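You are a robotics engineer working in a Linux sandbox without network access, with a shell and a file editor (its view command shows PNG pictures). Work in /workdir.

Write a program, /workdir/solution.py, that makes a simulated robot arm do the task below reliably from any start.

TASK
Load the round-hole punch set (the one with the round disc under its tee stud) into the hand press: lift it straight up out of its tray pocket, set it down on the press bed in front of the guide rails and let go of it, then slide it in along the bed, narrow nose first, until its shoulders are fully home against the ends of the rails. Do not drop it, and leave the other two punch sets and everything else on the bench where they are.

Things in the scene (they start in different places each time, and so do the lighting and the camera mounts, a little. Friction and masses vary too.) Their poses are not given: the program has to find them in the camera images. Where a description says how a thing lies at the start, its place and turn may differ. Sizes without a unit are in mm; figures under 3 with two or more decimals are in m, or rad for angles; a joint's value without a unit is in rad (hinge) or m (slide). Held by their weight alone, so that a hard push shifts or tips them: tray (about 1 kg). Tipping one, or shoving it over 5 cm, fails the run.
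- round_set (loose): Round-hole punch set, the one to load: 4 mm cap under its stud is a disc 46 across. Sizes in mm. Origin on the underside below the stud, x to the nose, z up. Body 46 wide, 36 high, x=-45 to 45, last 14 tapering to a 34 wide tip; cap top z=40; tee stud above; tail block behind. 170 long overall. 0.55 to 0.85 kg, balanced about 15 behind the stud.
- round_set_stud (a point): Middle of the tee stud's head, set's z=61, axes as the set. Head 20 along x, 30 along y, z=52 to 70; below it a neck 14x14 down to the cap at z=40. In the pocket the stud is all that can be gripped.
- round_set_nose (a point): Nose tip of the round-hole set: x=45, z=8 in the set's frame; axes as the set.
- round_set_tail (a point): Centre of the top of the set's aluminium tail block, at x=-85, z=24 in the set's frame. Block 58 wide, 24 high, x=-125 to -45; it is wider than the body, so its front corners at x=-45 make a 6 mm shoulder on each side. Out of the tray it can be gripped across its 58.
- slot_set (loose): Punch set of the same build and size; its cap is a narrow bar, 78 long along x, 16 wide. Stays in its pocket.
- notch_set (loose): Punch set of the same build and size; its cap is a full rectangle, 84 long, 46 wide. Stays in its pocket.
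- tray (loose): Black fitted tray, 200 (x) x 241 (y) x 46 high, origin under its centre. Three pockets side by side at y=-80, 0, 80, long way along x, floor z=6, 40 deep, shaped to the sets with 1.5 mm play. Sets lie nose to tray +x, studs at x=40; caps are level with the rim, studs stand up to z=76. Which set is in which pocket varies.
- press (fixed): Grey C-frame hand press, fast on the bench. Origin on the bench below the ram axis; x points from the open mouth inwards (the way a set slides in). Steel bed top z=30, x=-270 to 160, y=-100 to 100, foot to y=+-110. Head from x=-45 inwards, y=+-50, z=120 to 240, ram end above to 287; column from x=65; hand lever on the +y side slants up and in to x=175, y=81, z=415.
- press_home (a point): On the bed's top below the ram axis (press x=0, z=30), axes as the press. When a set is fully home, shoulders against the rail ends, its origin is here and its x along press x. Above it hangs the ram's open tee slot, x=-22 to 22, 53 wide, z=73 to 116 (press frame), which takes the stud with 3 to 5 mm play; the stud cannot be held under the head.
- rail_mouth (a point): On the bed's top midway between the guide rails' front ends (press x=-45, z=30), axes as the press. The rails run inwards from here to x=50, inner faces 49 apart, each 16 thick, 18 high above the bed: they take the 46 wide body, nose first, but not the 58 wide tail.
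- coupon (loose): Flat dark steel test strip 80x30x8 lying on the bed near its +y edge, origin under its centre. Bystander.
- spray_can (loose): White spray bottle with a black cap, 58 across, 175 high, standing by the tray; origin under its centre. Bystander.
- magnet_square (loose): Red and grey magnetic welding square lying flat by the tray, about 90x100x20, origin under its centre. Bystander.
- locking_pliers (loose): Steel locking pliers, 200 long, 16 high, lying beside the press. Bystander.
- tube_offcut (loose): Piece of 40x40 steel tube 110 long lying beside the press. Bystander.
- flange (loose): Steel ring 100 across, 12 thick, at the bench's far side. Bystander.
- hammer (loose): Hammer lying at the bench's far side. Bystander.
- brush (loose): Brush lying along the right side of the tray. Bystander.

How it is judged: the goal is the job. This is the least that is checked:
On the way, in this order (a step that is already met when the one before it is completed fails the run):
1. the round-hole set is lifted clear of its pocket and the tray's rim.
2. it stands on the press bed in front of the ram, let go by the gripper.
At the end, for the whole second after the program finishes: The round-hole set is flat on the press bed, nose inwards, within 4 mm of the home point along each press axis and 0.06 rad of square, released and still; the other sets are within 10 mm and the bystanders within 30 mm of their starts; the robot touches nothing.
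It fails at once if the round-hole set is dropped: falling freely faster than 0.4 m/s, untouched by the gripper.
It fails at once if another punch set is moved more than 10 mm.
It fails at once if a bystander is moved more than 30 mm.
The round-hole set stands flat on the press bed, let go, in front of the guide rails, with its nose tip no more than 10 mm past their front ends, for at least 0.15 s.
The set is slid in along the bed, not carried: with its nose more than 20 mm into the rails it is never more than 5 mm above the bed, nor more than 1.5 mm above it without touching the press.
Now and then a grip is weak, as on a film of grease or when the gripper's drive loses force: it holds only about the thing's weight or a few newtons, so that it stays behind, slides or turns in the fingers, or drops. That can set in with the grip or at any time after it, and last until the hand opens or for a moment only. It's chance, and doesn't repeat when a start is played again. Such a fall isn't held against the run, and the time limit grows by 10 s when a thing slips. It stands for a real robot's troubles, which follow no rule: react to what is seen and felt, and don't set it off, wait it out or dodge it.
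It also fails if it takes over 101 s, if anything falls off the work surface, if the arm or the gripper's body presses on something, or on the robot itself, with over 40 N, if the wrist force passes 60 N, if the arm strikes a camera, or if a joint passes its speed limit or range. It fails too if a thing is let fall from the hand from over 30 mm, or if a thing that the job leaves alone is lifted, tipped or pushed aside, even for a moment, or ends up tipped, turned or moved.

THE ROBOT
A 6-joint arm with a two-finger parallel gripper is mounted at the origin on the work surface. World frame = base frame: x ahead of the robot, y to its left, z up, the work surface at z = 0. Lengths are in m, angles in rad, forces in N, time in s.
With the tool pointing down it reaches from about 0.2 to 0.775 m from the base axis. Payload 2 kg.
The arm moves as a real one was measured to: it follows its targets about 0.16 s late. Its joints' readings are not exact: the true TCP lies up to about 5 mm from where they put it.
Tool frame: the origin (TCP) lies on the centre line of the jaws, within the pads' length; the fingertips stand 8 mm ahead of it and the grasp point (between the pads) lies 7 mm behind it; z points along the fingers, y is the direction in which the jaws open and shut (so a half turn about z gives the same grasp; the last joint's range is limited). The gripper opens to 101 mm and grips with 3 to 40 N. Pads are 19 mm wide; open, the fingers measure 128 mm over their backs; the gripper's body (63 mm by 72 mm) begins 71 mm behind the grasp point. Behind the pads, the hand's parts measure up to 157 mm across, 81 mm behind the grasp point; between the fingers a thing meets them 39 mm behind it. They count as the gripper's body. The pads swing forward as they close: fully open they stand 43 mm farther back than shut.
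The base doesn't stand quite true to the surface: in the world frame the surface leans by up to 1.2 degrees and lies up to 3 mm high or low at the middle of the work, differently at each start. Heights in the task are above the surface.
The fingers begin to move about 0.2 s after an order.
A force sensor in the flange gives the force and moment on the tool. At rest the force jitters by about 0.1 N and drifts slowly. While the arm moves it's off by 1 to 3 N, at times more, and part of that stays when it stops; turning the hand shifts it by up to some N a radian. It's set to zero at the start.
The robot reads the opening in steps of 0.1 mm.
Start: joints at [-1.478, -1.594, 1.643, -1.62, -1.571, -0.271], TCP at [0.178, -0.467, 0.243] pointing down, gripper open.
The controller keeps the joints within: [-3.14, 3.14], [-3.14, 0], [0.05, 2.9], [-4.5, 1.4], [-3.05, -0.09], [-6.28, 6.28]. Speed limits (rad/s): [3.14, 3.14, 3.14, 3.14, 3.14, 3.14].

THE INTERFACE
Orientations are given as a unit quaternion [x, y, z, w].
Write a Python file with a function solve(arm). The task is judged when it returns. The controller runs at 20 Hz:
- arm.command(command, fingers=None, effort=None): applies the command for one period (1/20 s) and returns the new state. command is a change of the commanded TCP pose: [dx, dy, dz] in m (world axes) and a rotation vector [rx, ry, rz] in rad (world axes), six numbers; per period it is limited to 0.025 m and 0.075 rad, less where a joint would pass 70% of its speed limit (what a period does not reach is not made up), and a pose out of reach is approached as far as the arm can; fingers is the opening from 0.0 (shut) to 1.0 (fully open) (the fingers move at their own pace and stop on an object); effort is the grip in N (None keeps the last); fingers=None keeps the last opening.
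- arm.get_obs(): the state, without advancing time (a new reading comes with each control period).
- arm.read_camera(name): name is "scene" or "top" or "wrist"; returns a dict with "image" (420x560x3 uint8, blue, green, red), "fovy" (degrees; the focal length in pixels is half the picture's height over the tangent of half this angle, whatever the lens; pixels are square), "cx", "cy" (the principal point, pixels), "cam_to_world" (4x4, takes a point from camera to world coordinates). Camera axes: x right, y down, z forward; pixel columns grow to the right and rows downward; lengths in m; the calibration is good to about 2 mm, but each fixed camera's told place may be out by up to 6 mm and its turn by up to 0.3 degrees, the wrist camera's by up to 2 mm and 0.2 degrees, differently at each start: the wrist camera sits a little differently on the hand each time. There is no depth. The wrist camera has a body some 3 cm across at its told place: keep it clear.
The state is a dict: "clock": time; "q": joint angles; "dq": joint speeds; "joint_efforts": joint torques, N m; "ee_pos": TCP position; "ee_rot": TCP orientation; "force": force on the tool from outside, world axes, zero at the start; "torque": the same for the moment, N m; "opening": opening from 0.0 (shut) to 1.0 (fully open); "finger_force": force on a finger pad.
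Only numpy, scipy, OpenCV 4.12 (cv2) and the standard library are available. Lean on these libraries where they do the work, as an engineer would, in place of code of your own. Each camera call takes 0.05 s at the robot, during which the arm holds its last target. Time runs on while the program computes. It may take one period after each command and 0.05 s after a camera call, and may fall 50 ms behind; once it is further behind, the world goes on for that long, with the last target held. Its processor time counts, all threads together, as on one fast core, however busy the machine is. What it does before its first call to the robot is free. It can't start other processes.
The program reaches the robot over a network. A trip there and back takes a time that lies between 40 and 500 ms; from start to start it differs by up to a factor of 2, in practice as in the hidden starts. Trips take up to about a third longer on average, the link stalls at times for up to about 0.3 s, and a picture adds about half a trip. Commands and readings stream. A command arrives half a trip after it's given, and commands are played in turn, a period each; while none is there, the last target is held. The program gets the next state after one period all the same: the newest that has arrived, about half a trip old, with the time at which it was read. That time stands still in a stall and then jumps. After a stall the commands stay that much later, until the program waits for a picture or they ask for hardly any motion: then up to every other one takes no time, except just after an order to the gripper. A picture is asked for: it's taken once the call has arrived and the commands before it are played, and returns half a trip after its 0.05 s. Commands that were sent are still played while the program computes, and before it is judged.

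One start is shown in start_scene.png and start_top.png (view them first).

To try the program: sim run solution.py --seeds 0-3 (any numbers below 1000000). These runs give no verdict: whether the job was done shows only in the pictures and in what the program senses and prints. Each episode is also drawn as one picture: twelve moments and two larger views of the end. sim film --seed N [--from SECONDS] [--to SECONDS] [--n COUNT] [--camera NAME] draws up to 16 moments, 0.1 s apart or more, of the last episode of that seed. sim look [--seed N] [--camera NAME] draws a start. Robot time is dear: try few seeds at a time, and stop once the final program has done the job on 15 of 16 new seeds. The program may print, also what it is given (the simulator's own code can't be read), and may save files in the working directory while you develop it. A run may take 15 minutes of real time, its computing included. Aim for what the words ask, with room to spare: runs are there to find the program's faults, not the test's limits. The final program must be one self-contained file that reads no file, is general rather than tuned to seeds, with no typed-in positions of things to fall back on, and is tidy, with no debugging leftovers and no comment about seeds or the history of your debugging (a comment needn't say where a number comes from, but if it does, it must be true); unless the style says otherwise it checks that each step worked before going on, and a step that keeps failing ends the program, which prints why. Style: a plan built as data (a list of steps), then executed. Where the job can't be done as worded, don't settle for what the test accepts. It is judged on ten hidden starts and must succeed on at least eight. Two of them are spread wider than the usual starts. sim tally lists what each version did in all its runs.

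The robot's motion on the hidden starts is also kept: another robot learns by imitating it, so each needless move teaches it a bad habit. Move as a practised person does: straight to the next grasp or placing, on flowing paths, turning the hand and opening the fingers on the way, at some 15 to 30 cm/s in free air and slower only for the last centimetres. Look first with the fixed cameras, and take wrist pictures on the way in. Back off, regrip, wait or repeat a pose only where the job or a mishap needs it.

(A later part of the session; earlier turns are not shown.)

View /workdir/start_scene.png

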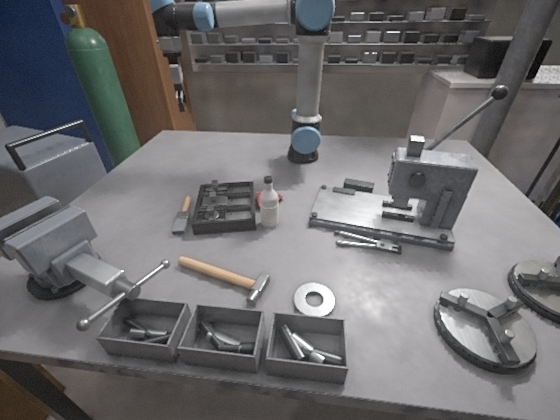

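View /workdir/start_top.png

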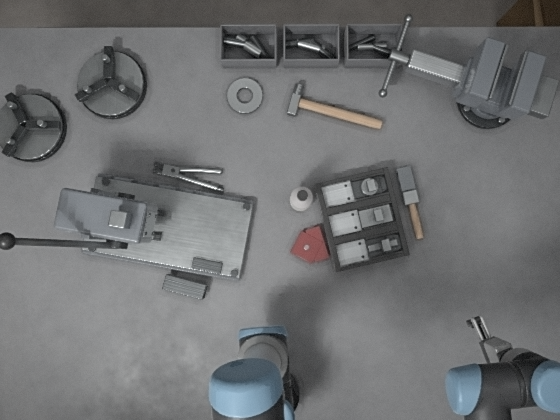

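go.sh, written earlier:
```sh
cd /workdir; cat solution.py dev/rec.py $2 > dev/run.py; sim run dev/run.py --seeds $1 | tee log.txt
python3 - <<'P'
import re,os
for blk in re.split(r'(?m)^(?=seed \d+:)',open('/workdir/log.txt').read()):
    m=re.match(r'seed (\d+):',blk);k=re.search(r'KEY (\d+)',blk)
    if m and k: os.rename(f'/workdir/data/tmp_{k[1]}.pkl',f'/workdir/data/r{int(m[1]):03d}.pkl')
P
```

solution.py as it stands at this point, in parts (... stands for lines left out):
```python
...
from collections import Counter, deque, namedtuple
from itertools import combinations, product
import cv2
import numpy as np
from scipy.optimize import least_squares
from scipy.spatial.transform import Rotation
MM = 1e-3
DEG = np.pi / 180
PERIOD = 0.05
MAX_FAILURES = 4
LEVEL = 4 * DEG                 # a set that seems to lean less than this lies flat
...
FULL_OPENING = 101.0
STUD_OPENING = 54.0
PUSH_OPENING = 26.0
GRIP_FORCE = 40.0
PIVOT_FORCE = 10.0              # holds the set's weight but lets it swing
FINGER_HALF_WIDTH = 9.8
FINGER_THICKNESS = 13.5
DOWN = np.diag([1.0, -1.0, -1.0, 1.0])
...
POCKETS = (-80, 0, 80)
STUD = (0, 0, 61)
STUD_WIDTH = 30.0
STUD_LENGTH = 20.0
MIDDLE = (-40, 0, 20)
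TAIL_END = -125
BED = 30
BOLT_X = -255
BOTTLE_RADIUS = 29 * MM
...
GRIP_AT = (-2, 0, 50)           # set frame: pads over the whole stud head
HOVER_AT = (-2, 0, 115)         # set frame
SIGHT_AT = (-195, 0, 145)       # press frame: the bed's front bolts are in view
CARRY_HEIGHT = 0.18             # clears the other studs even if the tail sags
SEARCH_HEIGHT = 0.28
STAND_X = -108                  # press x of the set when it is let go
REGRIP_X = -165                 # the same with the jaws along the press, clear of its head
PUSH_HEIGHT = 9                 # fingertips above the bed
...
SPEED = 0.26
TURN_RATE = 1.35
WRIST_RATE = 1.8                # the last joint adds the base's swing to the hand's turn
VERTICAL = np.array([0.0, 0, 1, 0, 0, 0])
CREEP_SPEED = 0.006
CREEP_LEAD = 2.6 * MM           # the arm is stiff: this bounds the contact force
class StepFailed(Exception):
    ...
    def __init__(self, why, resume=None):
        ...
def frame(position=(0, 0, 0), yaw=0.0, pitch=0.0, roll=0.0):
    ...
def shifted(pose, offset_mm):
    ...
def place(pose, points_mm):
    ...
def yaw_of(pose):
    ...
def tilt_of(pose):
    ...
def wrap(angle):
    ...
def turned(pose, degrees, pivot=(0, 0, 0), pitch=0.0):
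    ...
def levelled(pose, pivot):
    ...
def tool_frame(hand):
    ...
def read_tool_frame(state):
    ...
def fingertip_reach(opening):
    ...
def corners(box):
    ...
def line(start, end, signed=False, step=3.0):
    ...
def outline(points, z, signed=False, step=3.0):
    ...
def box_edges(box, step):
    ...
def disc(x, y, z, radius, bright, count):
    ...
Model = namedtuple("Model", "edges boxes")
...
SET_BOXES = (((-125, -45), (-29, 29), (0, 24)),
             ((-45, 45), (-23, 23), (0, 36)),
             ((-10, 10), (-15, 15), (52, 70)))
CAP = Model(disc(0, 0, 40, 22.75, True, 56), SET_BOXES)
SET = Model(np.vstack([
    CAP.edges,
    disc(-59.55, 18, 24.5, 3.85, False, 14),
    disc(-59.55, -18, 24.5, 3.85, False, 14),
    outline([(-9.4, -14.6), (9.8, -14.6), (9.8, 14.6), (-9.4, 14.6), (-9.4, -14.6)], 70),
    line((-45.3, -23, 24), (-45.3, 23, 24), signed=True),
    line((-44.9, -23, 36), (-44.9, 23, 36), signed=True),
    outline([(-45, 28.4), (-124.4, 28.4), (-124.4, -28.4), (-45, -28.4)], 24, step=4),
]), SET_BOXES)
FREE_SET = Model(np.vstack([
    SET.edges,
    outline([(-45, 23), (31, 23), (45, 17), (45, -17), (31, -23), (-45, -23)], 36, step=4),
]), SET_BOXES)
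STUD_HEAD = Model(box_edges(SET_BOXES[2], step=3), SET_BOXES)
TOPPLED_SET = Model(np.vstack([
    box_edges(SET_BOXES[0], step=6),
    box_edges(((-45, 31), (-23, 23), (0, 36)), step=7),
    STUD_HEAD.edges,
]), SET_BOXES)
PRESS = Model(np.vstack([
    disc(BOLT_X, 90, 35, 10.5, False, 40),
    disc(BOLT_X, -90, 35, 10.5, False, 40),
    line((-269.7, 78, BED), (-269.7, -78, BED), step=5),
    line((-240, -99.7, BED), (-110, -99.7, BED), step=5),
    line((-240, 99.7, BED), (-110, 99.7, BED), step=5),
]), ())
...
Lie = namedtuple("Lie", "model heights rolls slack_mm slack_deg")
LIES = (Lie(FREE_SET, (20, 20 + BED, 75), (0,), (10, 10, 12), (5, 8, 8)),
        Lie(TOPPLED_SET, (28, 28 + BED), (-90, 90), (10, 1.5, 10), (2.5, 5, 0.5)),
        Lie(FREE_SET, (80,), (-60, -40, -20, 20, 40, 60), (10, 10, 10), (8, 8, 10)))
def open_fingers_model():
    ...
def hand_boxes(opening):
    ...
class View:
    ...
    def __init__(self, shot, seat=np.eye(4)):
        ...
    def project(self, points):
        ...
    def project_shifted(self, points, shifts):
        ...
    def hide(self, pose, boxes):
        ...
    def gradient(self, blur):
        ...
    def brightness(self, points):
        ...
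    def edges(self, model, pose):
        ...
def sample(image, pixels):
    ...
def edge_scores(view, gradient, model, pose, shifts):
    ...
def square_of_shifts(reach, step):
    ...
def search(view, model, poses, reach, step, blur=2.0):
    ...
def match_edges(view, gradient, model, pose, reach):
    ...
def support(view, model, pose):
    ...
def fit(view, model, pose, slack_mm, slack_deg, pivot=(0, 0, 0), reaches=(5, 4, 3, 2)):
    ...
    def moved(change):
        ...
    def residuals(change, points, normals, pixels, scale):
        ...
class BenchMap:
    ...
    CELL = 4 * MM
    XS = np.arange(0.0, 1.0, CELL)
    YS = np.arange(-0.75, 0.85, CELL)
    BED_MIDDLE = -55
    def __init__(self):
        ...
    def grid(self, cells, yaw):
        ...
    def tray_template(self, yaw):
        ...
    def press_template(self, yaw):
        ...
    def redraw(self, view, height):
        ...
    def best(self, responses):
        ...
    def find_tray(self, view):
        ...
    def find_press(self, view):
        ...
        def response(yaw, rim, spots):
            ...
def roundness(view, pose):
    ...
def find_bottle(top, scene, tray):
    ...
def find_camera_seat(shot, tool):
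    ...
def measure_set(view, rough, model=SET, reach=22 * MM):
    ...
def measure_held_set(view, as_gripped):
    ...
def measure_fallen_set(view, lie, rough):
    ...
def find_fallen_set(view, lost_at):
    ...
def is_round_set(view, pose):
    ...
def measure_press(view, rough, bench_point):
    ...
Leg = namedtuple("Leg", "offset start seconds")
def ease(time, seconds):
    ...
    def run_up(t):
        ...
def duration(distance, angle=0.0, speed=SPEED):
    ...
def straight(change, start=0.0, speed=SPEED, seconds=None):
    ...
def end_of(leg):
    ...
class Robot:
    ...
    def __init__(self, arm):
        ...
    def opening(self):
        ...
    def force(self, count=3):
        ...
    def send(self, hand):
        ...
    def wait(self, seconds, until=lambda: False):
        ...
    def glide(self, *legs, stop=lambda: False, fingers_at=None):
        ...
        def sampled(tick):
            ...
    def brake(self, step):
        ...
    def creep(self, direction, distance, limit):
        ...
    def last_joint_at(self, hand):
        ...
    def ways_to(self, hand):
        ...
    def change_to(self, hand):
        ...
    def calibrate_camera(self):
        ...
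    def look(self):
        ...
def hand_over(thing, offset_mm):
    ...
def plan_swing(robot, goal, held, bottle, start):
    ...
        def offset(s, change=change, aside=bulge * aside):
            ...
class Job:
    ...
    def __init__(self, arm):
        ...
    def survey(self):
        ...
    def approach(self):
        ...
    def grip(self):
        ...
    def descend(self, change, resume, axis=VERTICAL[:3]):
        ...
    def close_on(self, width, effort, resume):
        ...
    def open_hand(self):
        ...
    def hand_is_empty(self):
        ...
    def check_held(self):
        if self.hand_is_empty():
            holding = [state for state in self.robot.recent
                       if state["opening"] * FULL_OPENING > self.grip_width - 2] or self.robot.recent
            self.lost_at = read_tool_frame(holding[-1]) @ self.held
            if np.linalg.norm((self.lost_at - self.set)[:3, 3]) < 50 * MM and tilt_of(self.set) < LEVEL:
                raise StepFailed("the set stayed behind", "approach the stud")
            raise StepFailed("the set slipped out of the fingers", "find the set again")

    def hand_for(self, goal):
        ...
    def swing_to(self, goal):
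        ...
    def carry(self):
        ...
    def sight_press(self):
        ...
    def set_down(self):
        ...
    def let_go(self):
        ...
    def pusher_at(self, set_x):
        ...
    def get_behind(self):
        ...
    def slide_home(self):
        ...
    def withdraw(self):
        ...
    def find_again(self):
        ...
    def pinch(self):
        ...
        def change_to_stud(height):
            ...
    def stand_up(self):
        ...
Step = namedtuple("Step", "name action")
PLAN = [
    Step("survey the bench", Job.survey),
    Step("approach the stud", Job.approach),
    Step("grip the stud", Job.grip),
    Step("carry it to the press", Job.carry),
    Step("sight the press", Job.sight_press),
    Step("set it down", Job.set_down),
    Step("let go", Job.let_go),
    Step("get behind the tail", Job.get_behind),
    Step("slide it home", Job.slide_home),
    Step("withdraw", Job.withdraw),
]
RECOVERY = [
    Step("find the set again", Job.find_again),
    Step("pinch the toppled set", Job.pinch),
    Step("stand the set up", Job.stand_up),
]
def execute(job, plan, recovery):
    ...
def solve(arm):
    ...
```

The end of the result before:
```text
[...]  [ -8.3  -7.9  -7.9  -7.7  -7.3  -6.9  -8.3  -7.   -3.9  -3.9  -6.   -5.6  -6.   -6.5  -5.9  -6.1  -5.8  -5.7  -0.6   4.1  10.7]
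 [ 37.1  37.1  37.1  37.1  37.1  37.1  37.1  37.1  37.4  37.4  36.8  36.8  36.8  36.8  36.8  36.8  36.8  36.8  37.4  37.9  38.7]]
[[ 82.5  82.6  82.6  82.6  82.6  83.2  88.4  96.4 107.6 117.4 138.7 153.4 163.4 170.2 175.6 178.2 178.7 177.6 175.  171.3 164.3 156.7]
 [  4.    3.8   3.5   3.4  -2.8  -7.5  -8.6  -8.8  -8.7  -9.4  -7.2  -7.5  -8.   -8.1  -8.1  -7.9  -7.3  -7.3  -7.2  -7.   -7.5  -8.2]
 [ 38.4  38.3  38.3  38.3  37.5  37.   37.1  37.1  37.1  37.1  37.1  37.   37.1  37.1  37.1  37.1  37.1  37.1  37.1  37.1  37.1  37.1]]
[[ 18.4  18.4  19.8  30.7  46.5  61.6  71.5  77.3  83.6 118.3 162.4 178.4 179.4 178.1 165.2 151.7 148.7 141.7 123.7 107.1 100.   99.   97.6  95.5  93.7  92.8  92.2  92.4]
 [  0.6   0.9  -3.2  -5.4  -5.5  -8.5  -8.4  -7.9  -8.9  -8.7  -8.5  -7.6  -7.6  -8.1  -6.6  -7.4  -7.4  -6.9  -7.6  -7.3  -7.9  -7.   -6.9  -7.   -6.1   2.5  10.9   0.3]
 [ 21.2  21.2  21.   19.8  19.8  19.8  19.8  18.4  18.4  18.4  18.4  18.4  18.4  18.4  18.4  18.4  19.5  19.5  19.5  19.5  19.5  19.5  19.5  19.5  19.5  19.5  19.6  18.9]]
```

```bash
cd /workdir; sed -i 's/> self.grip_width - 2\]/> self.grip_width - 4]/' solution.py; bash dev/go.sh 0,13,15,16,19,21 | grep -v drawn; python3 dev/an.py 0 13 15 16 19 21 | grep -v F0; sed -n '/^# -* motion/,$p' solution.py
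```

View /workdir/pics/a.png

```text
seed 0: ran (27.02 s, 0.42 s of it while the program computed)
  peaks (forces smoothed over 0.04 s; joint_speed as a share of its limit): {'wrist_N': 22.59, 'joint_speed': 0.35}
  printed:
    carry it to the press: the set stayed behind
    The round-hole set is home.
    KEY 058860 survey@0.0 approach@4.2 grip@5.9 carry@7.0 approach@7.9 grip@9.6 carry@13.6 sight@14.0 set@17.0 let@18.0 get@19.7 slide@23.5 withdraw@24.8
seed 13: ran (23.26 s, 0.43 s of it while the program computed)
  peaks (forces smoothed over 0.04 s; joint_speed as a share of its limit): {'wrist_N': 20.13, 'joint_speed': 0.52}
  printed:
    The round-hole set is home.
    KEY 416146 survey@0.0 approach@4.2 grip@5.9 carry@10.0 sight@10.4 set@13.2 let@14.2 get@15.8 slide@19.9 withdraw@21.0
seed 15: ran (24.24 s, 0.41 s of it while the program computed)
  peaks (forces smoothed over 0.04 s; joint_speed as a share of its limit): {'wrist_N': 19.17, 'joint_speed': 0.57}
  printed:
    The round-hole set is home.
    KEY 857215 survey@0.0 approach@4.6 grip@6.4 carry@10.0 sight@10.6 set@13.9 let@15.0 get@16.6 slide@20.5 withdraw@21.8
seed 16: ran (23.48 s, 0.5 s of it while the program computed)
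  peaks (forces smoothed over 0.04 s; joint_speed as a share of its limit): {'wrist_N': 24.7, 'joint_speed': 0.55}
  printed:
    The round-hole set is home.
    KEY 948657 survey@0.0 approach@4.6 grip@6.2 carry@10.0 sight@10.5 set@13.5 let@14.5 get@16.2 slide@20.0 withdraw@21.2
seed 19: ran (23.28 s, 0.41 s of it while the program computed)
  peaks (forces smoothed over 0.04 s; joint_speed as a share of its limit): {'wrist_N': 24.43, 'joint_speed': 0.55}
  printed:
    The round-hole set is home.
    KEY 288005 survey@0.0 approach@4.5 grip@6.2 carry@10.0 sight@10.4 set@13.3 let@14.3 get@16.0 slide@19.9 withdraw@21.1
seed 21: stopped at 12.26 s: the force at the wrist passed 60 N (12.26 s, 0.41 s of it while the program computed)
  peaks (forces smoothed over 0.04 s; joint_speed as a share of its limit): {'wrist_N': 60.72, 'joint_speed': 0.37}
  printed:
    KEY 526115 survey@0.0 approach@4.2 grip@5.7 carry@10.2 sight@10.6 set@12.1
6 run
seed 0
  approach [ 5.4 -0.5  2.7  1.9  0.2 -0.1] sup 0.94 1.00
  approach [ 0.1 -0.6 -0.1 -0.2  0.1 -0.1] sup 0.97 1.00
  sight: held [  1.7  -0.5 -50.6  -0.1   0.3  -0.5] sup 0.97 0.73 rough err [ -2.4  -7.7 -10.6  -1.8   0.6  -0.2]
  let go [-108.1   -0.7   29.     0.1   -0.1   -0.4] sup 0.90 0.80
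   stop, set x by vision -0.3
seed 13
  approach [ 4.5  0.9  2.1  2.5 -0.5 -0.3] sup 0.89 1.00
  sight: held [  2.3  -0.9 -51.3  -0.1   0.7  -0.4] sup 0.95 0.78 rough err [-0.1 -8.4 -3.8 -1.7  0.1  0. ]
  let go [-107.9   -0.4   31.1    0.    -0.5    0.1] sup 0.89 0.97
   stop, set x by vision 0.8
seed 15
  approach [ 5.   3.9 -1.5 -0.5  0.2 -0.2] sup 0.97 1.00
  sight: held [  2.7  -0.4 -51.4  -0.2  -0.3  -0.2] sup 0.93 0.81 rough err [ 0.9 -2.6 -8.6 -1.8  0.8  0. ]
  let go [-107.6   -0.3   29.5    0.1   -0.7   -0.5] sup 0.91 0.85
   stop, set x by vision -0.8
seed 16
  approach [-1.8  3.9  8.3 -1.1 -0.2 -0.3] sup 0.97 0.98
  sight: held [  2.8  -0.5 -49.4  -0.1  -1.5  -0.4] sup 0.97 0.78 rough err [-8.9  2.  -2.7 -1.5 -0.4 -0.1]
  let go [-107.4   -0.5   30.3    0.2   -0.6   -0. ] sup 0.92 0.85
   stop, set x by vision -0.3
seed 19
  approach [13.4  1.  -0.3  0.1  0.1  0.2] sup 0.92 1.00
  sight: held [  2.6   0.3 -51.1  -0.1  -0.    0.3] sup 0.89 0.79 rough err [ 4.2  0.9 -4.7 -0.1  0.5  0.3]
  let go [-107.6    0.3   30.3    0.1   -0.7   -0.2] sup 0.86 0.90
   stop, set x by vision 0.6
seed 21
  approach [ 2.2  2.9  8.1  1.9 -0.8 -0.2] sup 0.89 0.95
  sight: held [  3.3  -0.7 -49.4  -0.1  -1.5  -0.3] sup 0.95 0.74 rough err [ 7.3 -3.3  8.7 -0.9 -1.2  0.7]
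# ------------------------------------------------------------------ motion

Leg = namedtuple("Leg", "offset start seconds")


def ease(time, seconds):
    """Progress from 0 to 1: a smooth start, a steady middle and a smooth stop."""
    ramp = min(0.6, seconds / 2)

    def run_up(t):
        t = np.clip(t, 0, None)
        return np.where(t < ramp, t / 2 - ramp / (2 * np.pi) * np.sin(np.pi * t / ramp), t - ramp / 2)

    return (run_up(time) - run_up(time - seconds + ramp)) / (seconds - ramp)


def duration(distance, angle=0.0, speed=SPEED):
    steady = max(distance / speed, angle / TURN_RATE)
    return max(steady + min(0.6, max(steady, 0.3)), 0.4)


def straight(change, start=0.0, speed=SPEED, seconds=None):
    change = np.pad(change, (0, 6 - len(change)))
    seconds = seconds or duration(np.linalg.norm(change[:3]), np.linalg.norm(change[3:]), speed)
    return Leg(lambda progress: progress * change, start, seconds)


def end_of(leg):
    return leg.start + leg.seconds


class Robot:
    """The arm, with its commanded pose and its latest readings."""

    def __init__(self, arm):
        self.arm = arm
        self.state = arm.get_obs()
        self.recent = deque([self.state], maxlen=20)
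        tool = read_tool_frame(self.state)
        self.hand = np.r_[tool[:3, 3], Rotation.from_matrix((tool @ DOWN)[:3, :3]).as_euler("ZYX")]
        self.fingers, self.effort = FULL_OPENING, GRIP_FORCE
        self.seat = np.eye(4)
        self.camera_on_tool = None

    @property
    def opening(self):
        return self.state["opening"] * FULL_OPENING

    def force(self, count=3):
        return np.mean([state["force"] for state in list(self.recent)[-count:]], axis=0)

    def send(self, hand):
        turn = Rotation.from_matrix(tool_frame(hand)[:3, :3] @ tool_frame(self.hand)[:3, :3].T)
        self.state = self.arm.command(np.r_[hand[:3] - self.hand[:3], turn.as_rotvec()],
                                      self.fingers / FULL_OPENING, self.effort)
        self.recent.append(self.state)
        self.hand = hand

    def wait(self, seconds, until=lambda: False):
        for _ in range(round(seconds / PERIOD)):
            self.send(self.hand)
            if until():
                return True
        return False

    def glide(self, *legs, stop=lambda: False, fingers_at=None):
        """Play overlapping legs as one flowing motion. False if `stop` cut it short."""
        def sampled(tick):
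            times = np.arange(tick, max(map(end_of, legs)) + tick, tick)[:, None]
            return times, self.hand + sum(leg.offset(ease(times - leg.start, leg.seconds)) for leg in legs)

        _, path = sampled(PERIOD)
        wrist_rate = abs(np.diff(np.arctan2(path[:, 1], path[:, 0]) - path[:, 3])).max() / PERIOD
        for time, hand in zip(*sampled(PERIOD / max(wrist_rate / WRIST_RATE, 1))):
            if fingers_at and time >= fingers_at[0]:
                self.fingers = fingers_at[1]
            before = self.hand
            self.send(hand)
            if stop():
                self.brake(self.hand - before)
                return False
        return True

    def brake(self, step):
        if np.linalg.norm(step[:3]) > 5 * MM or np.linalg.norm(step[3:]) > 0.02:
            for share in (0.75, 0.5, 0.25):
                self.send(self.hand + share * step)

    def creep(self, direction, distance, limit):
        """Feel along a direction until the force against it is `limit`; ease off there."""
        origin, gone = self.hand, 0.0
        along = np.pad(direction, (0, 3))
        for _ in range(round((3 * distance / CREEP_SPEED + 2) / PERIOD)):
            reached = (self.state["ee_pos"] - origin[:3]) @ direction
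            if -self.force(2) @ direction > limit:
                self.send(origin + reached * along)
                return True
            if reached > distance:
                break
            gone += np.clip(reached + CREEP_LEAD - gone, 0, CREEP_SPEED * PERIOD)
            self.send(origin + gone * along)
        return False

    def last_joint_at(self, hand):
        """Where the last joint would stand at a hand pose reached without unwinding."""
        swing = np.arctan2(hand[1], hand[0]) - np.arctan2(self.hand[1], self.hand[0])
        return self.state["q"][5] + swing - (hand[3] - self.hand[3])

    def ways_to(self, hand):
        """The hand pose with each winding of its yaw that the wrist allows, nearest first."""
        nearest = self.hand[3] + wrap(hand[3] - self.hand[3])
        ways = [np.r_[hand[:3], nearest + 2 * np.pi * n, hand[4:]] for n in (0, 1, -1)]
        ways = [way for way in ways if abs(self.last_joint_at(way)) < 5.7]
        return sorted(ways, key=lambda way: abs(way[3] - self.hand[3]))

    def change_to(self, hand):
        return self.ways_to(hand)[0] - self.hand

    def calibrate_camera(self):
        shot, tool = self.arm.read_camera("wrist"), read_tool_frame(self.state)
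        self.camera_on_tool = np.linalg.inv(tool) @ shot["cam_to_world"]
        self.seat = find_camera_seat(shot, tool)

    def look(self):
        """A wrist picture with the hand blanked out, and the tool frame when it was taken."""
        shot = self.arm.read_camera("wrist")
        self.state = self.arm.get_obs()
        view, tool = View(shot, self.seat), shot["cam_to_world"] @ np.linalg.inv(self.camera_on_tool)
        view.hide(tool, hand_boxes(self.opening))
        return view, tool


def hand_over(thing, offset_mm):
    """The hand pose at a point of a set or of the press, with the camera on the tail's side."""
    angles = Rotation.from_matrix((thing @ frame(yaw=np.pi))[:3, :3]).as_euler("ZYX")
    if tilt_of(thing) < LEVEL:
        angles[1:] = 0
    return np.r_[place(thing, offset_mm), angles]


def plan_swing(robot, goal, held, bottle, start):
    """The shortest level sweep to the goal that keeps the held set off the bottle."""
    progress = np.linspace(0, 1, 41)[:, None]
    origin = robot.hand
    skew = yaw_of(tool_frame(origin) @ held) - origin[3]
    options = []
    for way, bulge in product(robot.ways_to(goal)[:2], np.arange(-0.2, 0.201, 0.01)):
        change = (way - origin) * (1, 1, 0, 1, 1, 1)
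        aside = np.r_[-change[1], change[0], 0, 0, 0, 0] / (np.linalg.norm(change[:2]) + 1e-9)

        def offset(s, change=change, aside=bulge * aside):
            return s * change + 4 * s * (1 - s) * aside

        path = origin + offset(progress)
        to_bottle = (complex(*bottle) - path[:, 0] - 1j * path[:, 1]) / np.exp(1j * (path[:, 3] + skew))
        beyond_set = np.maximum([abs(to_bottle.real + 0.04) - 0.085, abs(to_bottle.imag) - 0.03], 0)
        gap = np.minimum(np.hypot(*beyond_set), abs(to_bottle) - 0.08) - BOTTLE_RADIUS
        radius = np.hypot(path[:, 0], path[:, 1])
        trouble = (max(min(0.04, gap[0]) - gap.min(), 0)
                   + max(0.28 - radius.min(), 0) + max(radius.max() - 0.72, 0))
        strides = np.linalg.norm(np.diff(path[:, :2], axis=0), axis=1)
        leg = Leg(offset, start, duration(strides.max() * len(strides), np.linalg.norm(change[3:])))
        closeness = np.maximum(0.08 - gap, 0).mean()
        options.append((100 * trouble + 5 * closeness + strides.sum() + 0.1 * leg.seconds, leg))
    return min(options, key=lambda option: option[0])[1]


# --------------------------------------------------------------- the steps

class Job:
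    """What is known about the scene, and the steps that act on it."""

    def __init__(self, arm):
        self.map = BenchMap()
        self.robot = Robot(arm)
        self.candidates = []        # sets in the tray that may be the round one
        self.press = self.bottle = self.set = self.held = self.bench_point = None
        self.lost_at = self.lie = None
        self.grip_width = STUD_WIDTH
        self.vain_looks = 0

    def survey(self):
        top, scene = (View(self.robot.arm.read_camera(name)) for name in ("top", "scene"))
        self.robot.calibrate_camera()
        tray, tray_score = self.map.find_tray(top)
        self.press, press_score = self.map.find_press(top)
        self.bottle, bottle_score = find_bottle(top, scene, tray)
        for name, seen in (("tray", tray_score > 0.35), ("press", press_score > 0.6),
                           ("spray bottle", bottle_score > 0.4)):
            if not seen:
                raise StepFailed(f"the {name} is not to be seen")
        self.candidates = sorted((shifted(tray, (40, pocket, 6)) for pocket in POCKETS),
                                 key=lambda pose: -roundness(top, pose))
        self.set = self.candidates[0]

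    def approach(self):
        """Go above the stud and measure the set from there."""
        robot = self.robot
        robot.fingers = STUD_OPENING
        robot.glide(straight(robot.change_to(hand_over(self.set, HOVER_AT))))
        view, _ = robot.look()
        pose = measure_set(view, self.set)
        if not is_round_set(view, pose):
            if not self.candidates:
                self.lost_at = self.set
                raise StepFailed("the set is not where it was", "find the set again")
            self.candidates.append(self.candidates.pop(0))
            self.set = self.candidates[0]
            raise StepFailed("the set under the hand shows no round cap")
        if self.candidates:
            self.candidates, self.bench_point = [], place(pose, (0, 0, -6))
        self.set = pose

    def grip(self):
        robot = self.robot
        self.descend(robot.change_to(hand_over(self.set, GRIP_AT)), "approach the stud",
                     axis=self.set[:3, 2])
        self.close_on(STUD_WIDTH, GRIP_FORCE, "approach the stud")
        self.held = np.linalg.inv(tool_frame(robot.hand)) @ self.set

    def descend(self, change, resume, axis=VERTICAL[:3]):
        """Come down along an axis, lined up with the goal before the last part."""
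        robot = self.robot
        descent = np.pad(axis * (change[:3] @ axis), (0, 3))
        across = straight(change - descent)
        before = robot.force()[2]
        if not robot.glide(across, straight(descent, max(across.seconds - 0.6, 0), speed=0.13),
                           stop=lambda: robot.force(2)[2] - before > 12):
            raise StepFailed("the fingers met something on the way down", resume)

    def close_on(self, width, effort, resume):
        robot = self.robot
        robot.fingers, robot.effort, self.grip_width = 0.0, effort, width
        firm = robot.wait(2.0, until=lambda: robot.state["finger_force"] > 0.7 * effort
                          and robot.opening < width + 3)
        if not firm or robot.opening < width - 5:
            why = f"poor grip ({robot.opening:.0f} mm, {robot.state['finger_force']:.0f} N)"
            self.open_hand()
            raise StepFailed(why, resume)

    def open_hand(self):
        self.robot.fingers, self.robot.effort = STUD_OPENING, GRIP_FORCE
        return self.robot.wait(2.0, until=lambda: self.robot.opening > STUD_WIDTH + 10)

    def hand_is_empty(self):
        return self.robot.opening < self.grip_width - 8

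    def check_held(self):
        if self.hand_is_empty():
            holding = [state for state in self.robot.recent
                       if state["opening"] * FULL_OPENING > self.grip_width - 4] or self.robot.recent
            self.lost_at = read_tool_frame(holding[-1]) @ self.held
            if np.linalg.norm((self.lost_at - self.set)[:3, 3]) < 50 * MM and tilt_of(self.set) < LEVEL:
                raise StepFailed("the set stayed behind", "approach the stud")
            raise StepFailed("the set slipped out of the fingers", "find the set again")

    def hand_for(self, goal):
        """The upright hand pose that gives the held set's stud and heading those of a goal."""
        skew = wrap(yaw_of(tool_frame(self.robot.hand) @ self.held) - self.robot.hand[3])
        hand = np.r_[0, 0, 0, yaw_of(goal) - skew, 0, 0]
        hand[:3] = place(goal, STUD) - place(tool_frame(hand) @ self.held, STUD)
        return hand

    def swing_to(self, goal):
        """Lift the set straight up, then swing it round to a hand pose over the bed."""
        robot = self.robot
        height = max(CARRY_HEIGHT, robot.hand[2] + 0.06)
        lift = straight((0, 0, height - robot.hand[2]), speed=0.17)
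        swing = plan_swing(robot, goal, self.held, self.bottle, start=lift.seconds - 0.4)
        sink = straight((0, 0, goal[2] - height), max(end_of(swing) - 1.0, lift.seconds), seconds=1.0)
        robot.glide(lift, swing, sink, stop=self.hand_is_empty)

    def carry(self):
        self.swing_to(hand_over(self.press, SIGHT_AT))
        self.check_held()

    def sight_press(self):
        """Measure how the set hangs in the hand, and the press beyond it."""
        view, tool = self.robot.look()
        self.check_held()
        pose = measure_held_set(view, tool @ self.held)
        if support(view, FREE_SET, pose) < 0.4:
            raise StepFailed("the set cannot be made out in the hand")
        self.held = np.linalg.inv(tool) @ pose
        view.hide(pose, SET_BOXES)
        self.press = measure_press(view, self.press, self.bench_point)

    def set_down(self):
        robot = self.robot
        change = robot.change_to(self.hand_for(shifted(self.press, (STAND_X, 0, BED + 5))))
        descent = change * VERTICAL
        hanging = robot.force(1)[2]
        robot.glide(straight(change - descent, seconds=1.0), straight(descent, 0.2, seconds=1.2),
                    stop=lambda: self.hand_is_empty() or robot.force(2)[2] > hanging + 18)
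        self.check_held()
        touched = robot.creep(-VERTICAL[:3], 20 * MM, hanging + 11)
        self.check_held()
        if not touched:
            raise StepFailed("the set did not meet the bed", "carry it to the press")

    def let_go(self):
        """Open the hand and see that the set stands flat and in line with the rails."""
        robot = self.robot
        if not self.open_hand():
            raise StepFailed("the hand does not open")
        view, tool = robot.look()
        flat = levelled(tool @ self.held, STUD)
        self.set = self.lost_at = measure_set(view, flat, FREE_SET, reach=12 * MM)
        if support(view, FREE_SET, self.set) < 0.5:
            raise StepFailed("the set does not stand where it was put", "find the set again")
        on_press = np.linalg.inv(self.press) @ self.set
        if abs(place(on_press, (45, 0, 0))[1]) > 4 * MM or abs(yaw_of(on_press)) > 3 * DEG:
            raise StepFailed("the set stands out of line with the rails", "approach the stud")
        self.press = frame((0, 0, on_press[2, 3] - BED * MM)) @ self.press

    def pusher_at(self, set_x):
        """The hand pose that has the fingertips on the tail of a set at this press x."""
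        return hand_over(self.press, (set_x + TAIL_END - FINGER_HALF_WIDTH, 0,
                                      BED + PUSH_HEIGHT + fingertip_reach(PUSH_OPENING)))

    def get_behind(self):
        """Draw back over the tail and drop the fingertips behind it."""
        robot = self.robot
        set_x = (np.linalg.inv(self.press) @ self.set)[0, 3] / MM
        change = robot.change_to(self.pusher_at(set_x - 12))
        hop = 10 * MM
        back = straight(change * (1, 1, 0, 1, 1, 1), 0.1)
        down = straight((0, 0, change[2] - hop), end_of(back) - 0.4, seconds=0.8)
        if not robot.glide(straight((0, 0, hop)), back, down, fingers_at=(0.5, PUSH_OPENING),
                           stop=lambda before=robot.force(1): robot.force(2)[2] - before[2] > 12):
            self.lost_at = self.set
            raise StepFailed("the fingers met something behind the set", "find the set again")

    def slide_home(self):
        robot = self.robot
        inwards = self.press[:3, 0]
        free = -robot.force() @ inwards
        if robot.glide(straight(robot.change_to(self.pusher_at(-3)), speed=0.065),
                       stop=lambda: -robot.force(2) @ inwards > free + 16):
            robot.creep(inwards, 10 * MM, free + 11)
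        pushing = -robot.force(1) @ inwards - free
        short = (self.pusher_at(0)[:3] - robot.state["ee_pos"]) @ inwards
        if pushing < 9 or abs(short) > 3.5 * MM:
            robot.glide(straight(-8 * MM * inwards))
            robot.wait(0.4)
            raise StepFailed(f"the set stopped {short / MM:.1f} mm short of home at {pushing:.0f} N")

    def withdraw(self):
        robot = self.robot
        robot.glide(straight(-0.04 * self.press[:3, 0], seconds=0.8),
                    straight((0, 0, 0.06), 0.2, seconds=0.8))
        if not robot.wait(1.5, lambda: np.linalg.norm(robot.state["ee_pos"] - robot.hand[:3]) < 0.01):
            raise StepFailed("the hand did not come away")

    def find_again(self):
        """After a slip: look down on the place where the set was lost, from a new side each try."""
        robot = self.robot
        robot.fingers = FULL_OPENING
        x, y, _ = place(self.lost_at, MIDDLE)
        side = frame((x, y, SEARCH_HEIGHT), yaw_of(self.lost_at) + self.vain_looks * np.pi / 2)
        change = robot.change_to(hand_over(side, (-50, 0, 0)))
        rise = change * VERTICAL
        robot.glide(straight(rise), straight(change - rise, 0.5 if rise[2] > 0.12 else 0))
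        pose, self.lie = find_fallen_set(robot.look()[0], self.lost_at)
        if pose is None:
            self.vain_looks += 1
            raise StepFailed("the set is not to be seen near where it was lost")
        self.set, self.lost_at, self.vain_looks = pose, pose, 0
        return "approach the stud" if abs(pose[2, 1]) < np.sin(25 * DEG) else "pinch the toppled set"

    def pinch(self):
        """Take the stud of a toppled set end to end, lightly, from straight above."""
        robot = self.robot

        def change_to_stud(height):
            spot = place(self.set, STUD) + (0, 0, height * MM)
            camera_side = yaw_of(self.set) - np.sign(self.set[2, 1]) * np.pi / 2
            return robot.change_to(np.r_[spot, camera_side, 0, 0])

        robot.fingers = STUD_OPENING
        change = change_to_stud(110)
        across = straight(change * (1 - VERTICAL))
        robot.glide(across, straight(change * VERTICAL, max(across.seconds - 0.8, 0)))
        view, _ = robot.look()
        rough = search(view, self.lie.model, [self.set], 12 * MM, 2 * MM)[0]
        pose = measure_fallen_set(view, self.lie, rough)
        if pose is None:
            raise StepFailed("from close by the set is not where it seemed", "find the set again")
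        self.set = pose
        self.descend(change_to_stud(-6), "find the set again")
        self.close_on(STUD_LENGTH, PIVOT_FORCE, "find the set again")
        return "stand the set up"

    def stand_up(self):
        """Lift, so that the set's weight swings it upright, and stand it on the bed to regrip."""
        robot = self.robot
        robot.glide(straight(-0.03 * self.set[:3, 2] * (1, 1, 0) + (0, 0, 0.06), speed=0.06))
        robot.effort = GRIP_FORCE
        hanging = shifted(frame(robot.hand[:3], yaw_of(self.set)), np.subtract((0, 0, 6), STUD))
        self.held = np.linalg.inv(tool_frame(robot.hand)) @ hanging
        goal = self.hand_for(shifted(self.press, (REGRIP_X, 0, BED + 15)))
        self.swing_to(goal + 0.05 * VERTICAL)
        self.check_held()
        robot.effort = PIVOT_FORCE
        weight = robot.force()[2]
        robot.glide(straight(-0.05 * VERTICAL, speed=0.06))
        touched = robot.creep(-VERTICAL[:3], 35 * MM, weight + 11)
        self.check_held()
        if not touched:
            raise StepFailed("the set did not meet the bed")
        self.open_hand()
        self.lost_at = shifted(self.press, (REGRIP_X, 0, BED))
        return "find the set again"


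Step = namedtuple("Step", "name action")

PLAN = [
    Step("survey the bench", Job.survey),
    Step("approach the stud", Job.approach),
    Step("grip the stud", Job.grip),
    Step("carry it to the press", Job.carry),
    Step("sight the press", Job.sight_press),
    Step("set it down", Job.set_down),
    Step("let go", Job.let_go),
    Step("get behind the tail", Job.get_behind),
    Step("slide it home", Job.slide_home),
    Step("withdraw", Job.withdraw),
]
RECOVERY = [
    Step("find the set again", Job.find_again),
    Step("pinch the toppled set", Job.pinch),
    Step("stand the set up", Job.stand_up),
]


def execute(job, plan, recovery):
    """Run the plan. A step checks its own result; it may name the step to go on with."""
    steps = plan + recovery
    index_of = {step.name: index for index, step in enumerate(steps)}
    failures = Counter()
    index = 0
    while True:
        step = steps[index]
        try:
            following = step.action(job)
        except StepFailed as failure:
            failures[step.name] += 1
            print(f"{step.name}: {failure}")
            if failures[step.name] >= MAX_FAILURES:
                print(f"Giving up: '{step.name}' failed {MAX_FAILURES} times.")
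                return
            index = index_of[failure.resume or step.name]
            continue
        if step is plan[-1]:
            print("The round-hole set is home.")
            return
        index = index_of[following] if following else index + 1


def solve(arm):
    execute(Job(arm), PLAN, RECOVERY)
```

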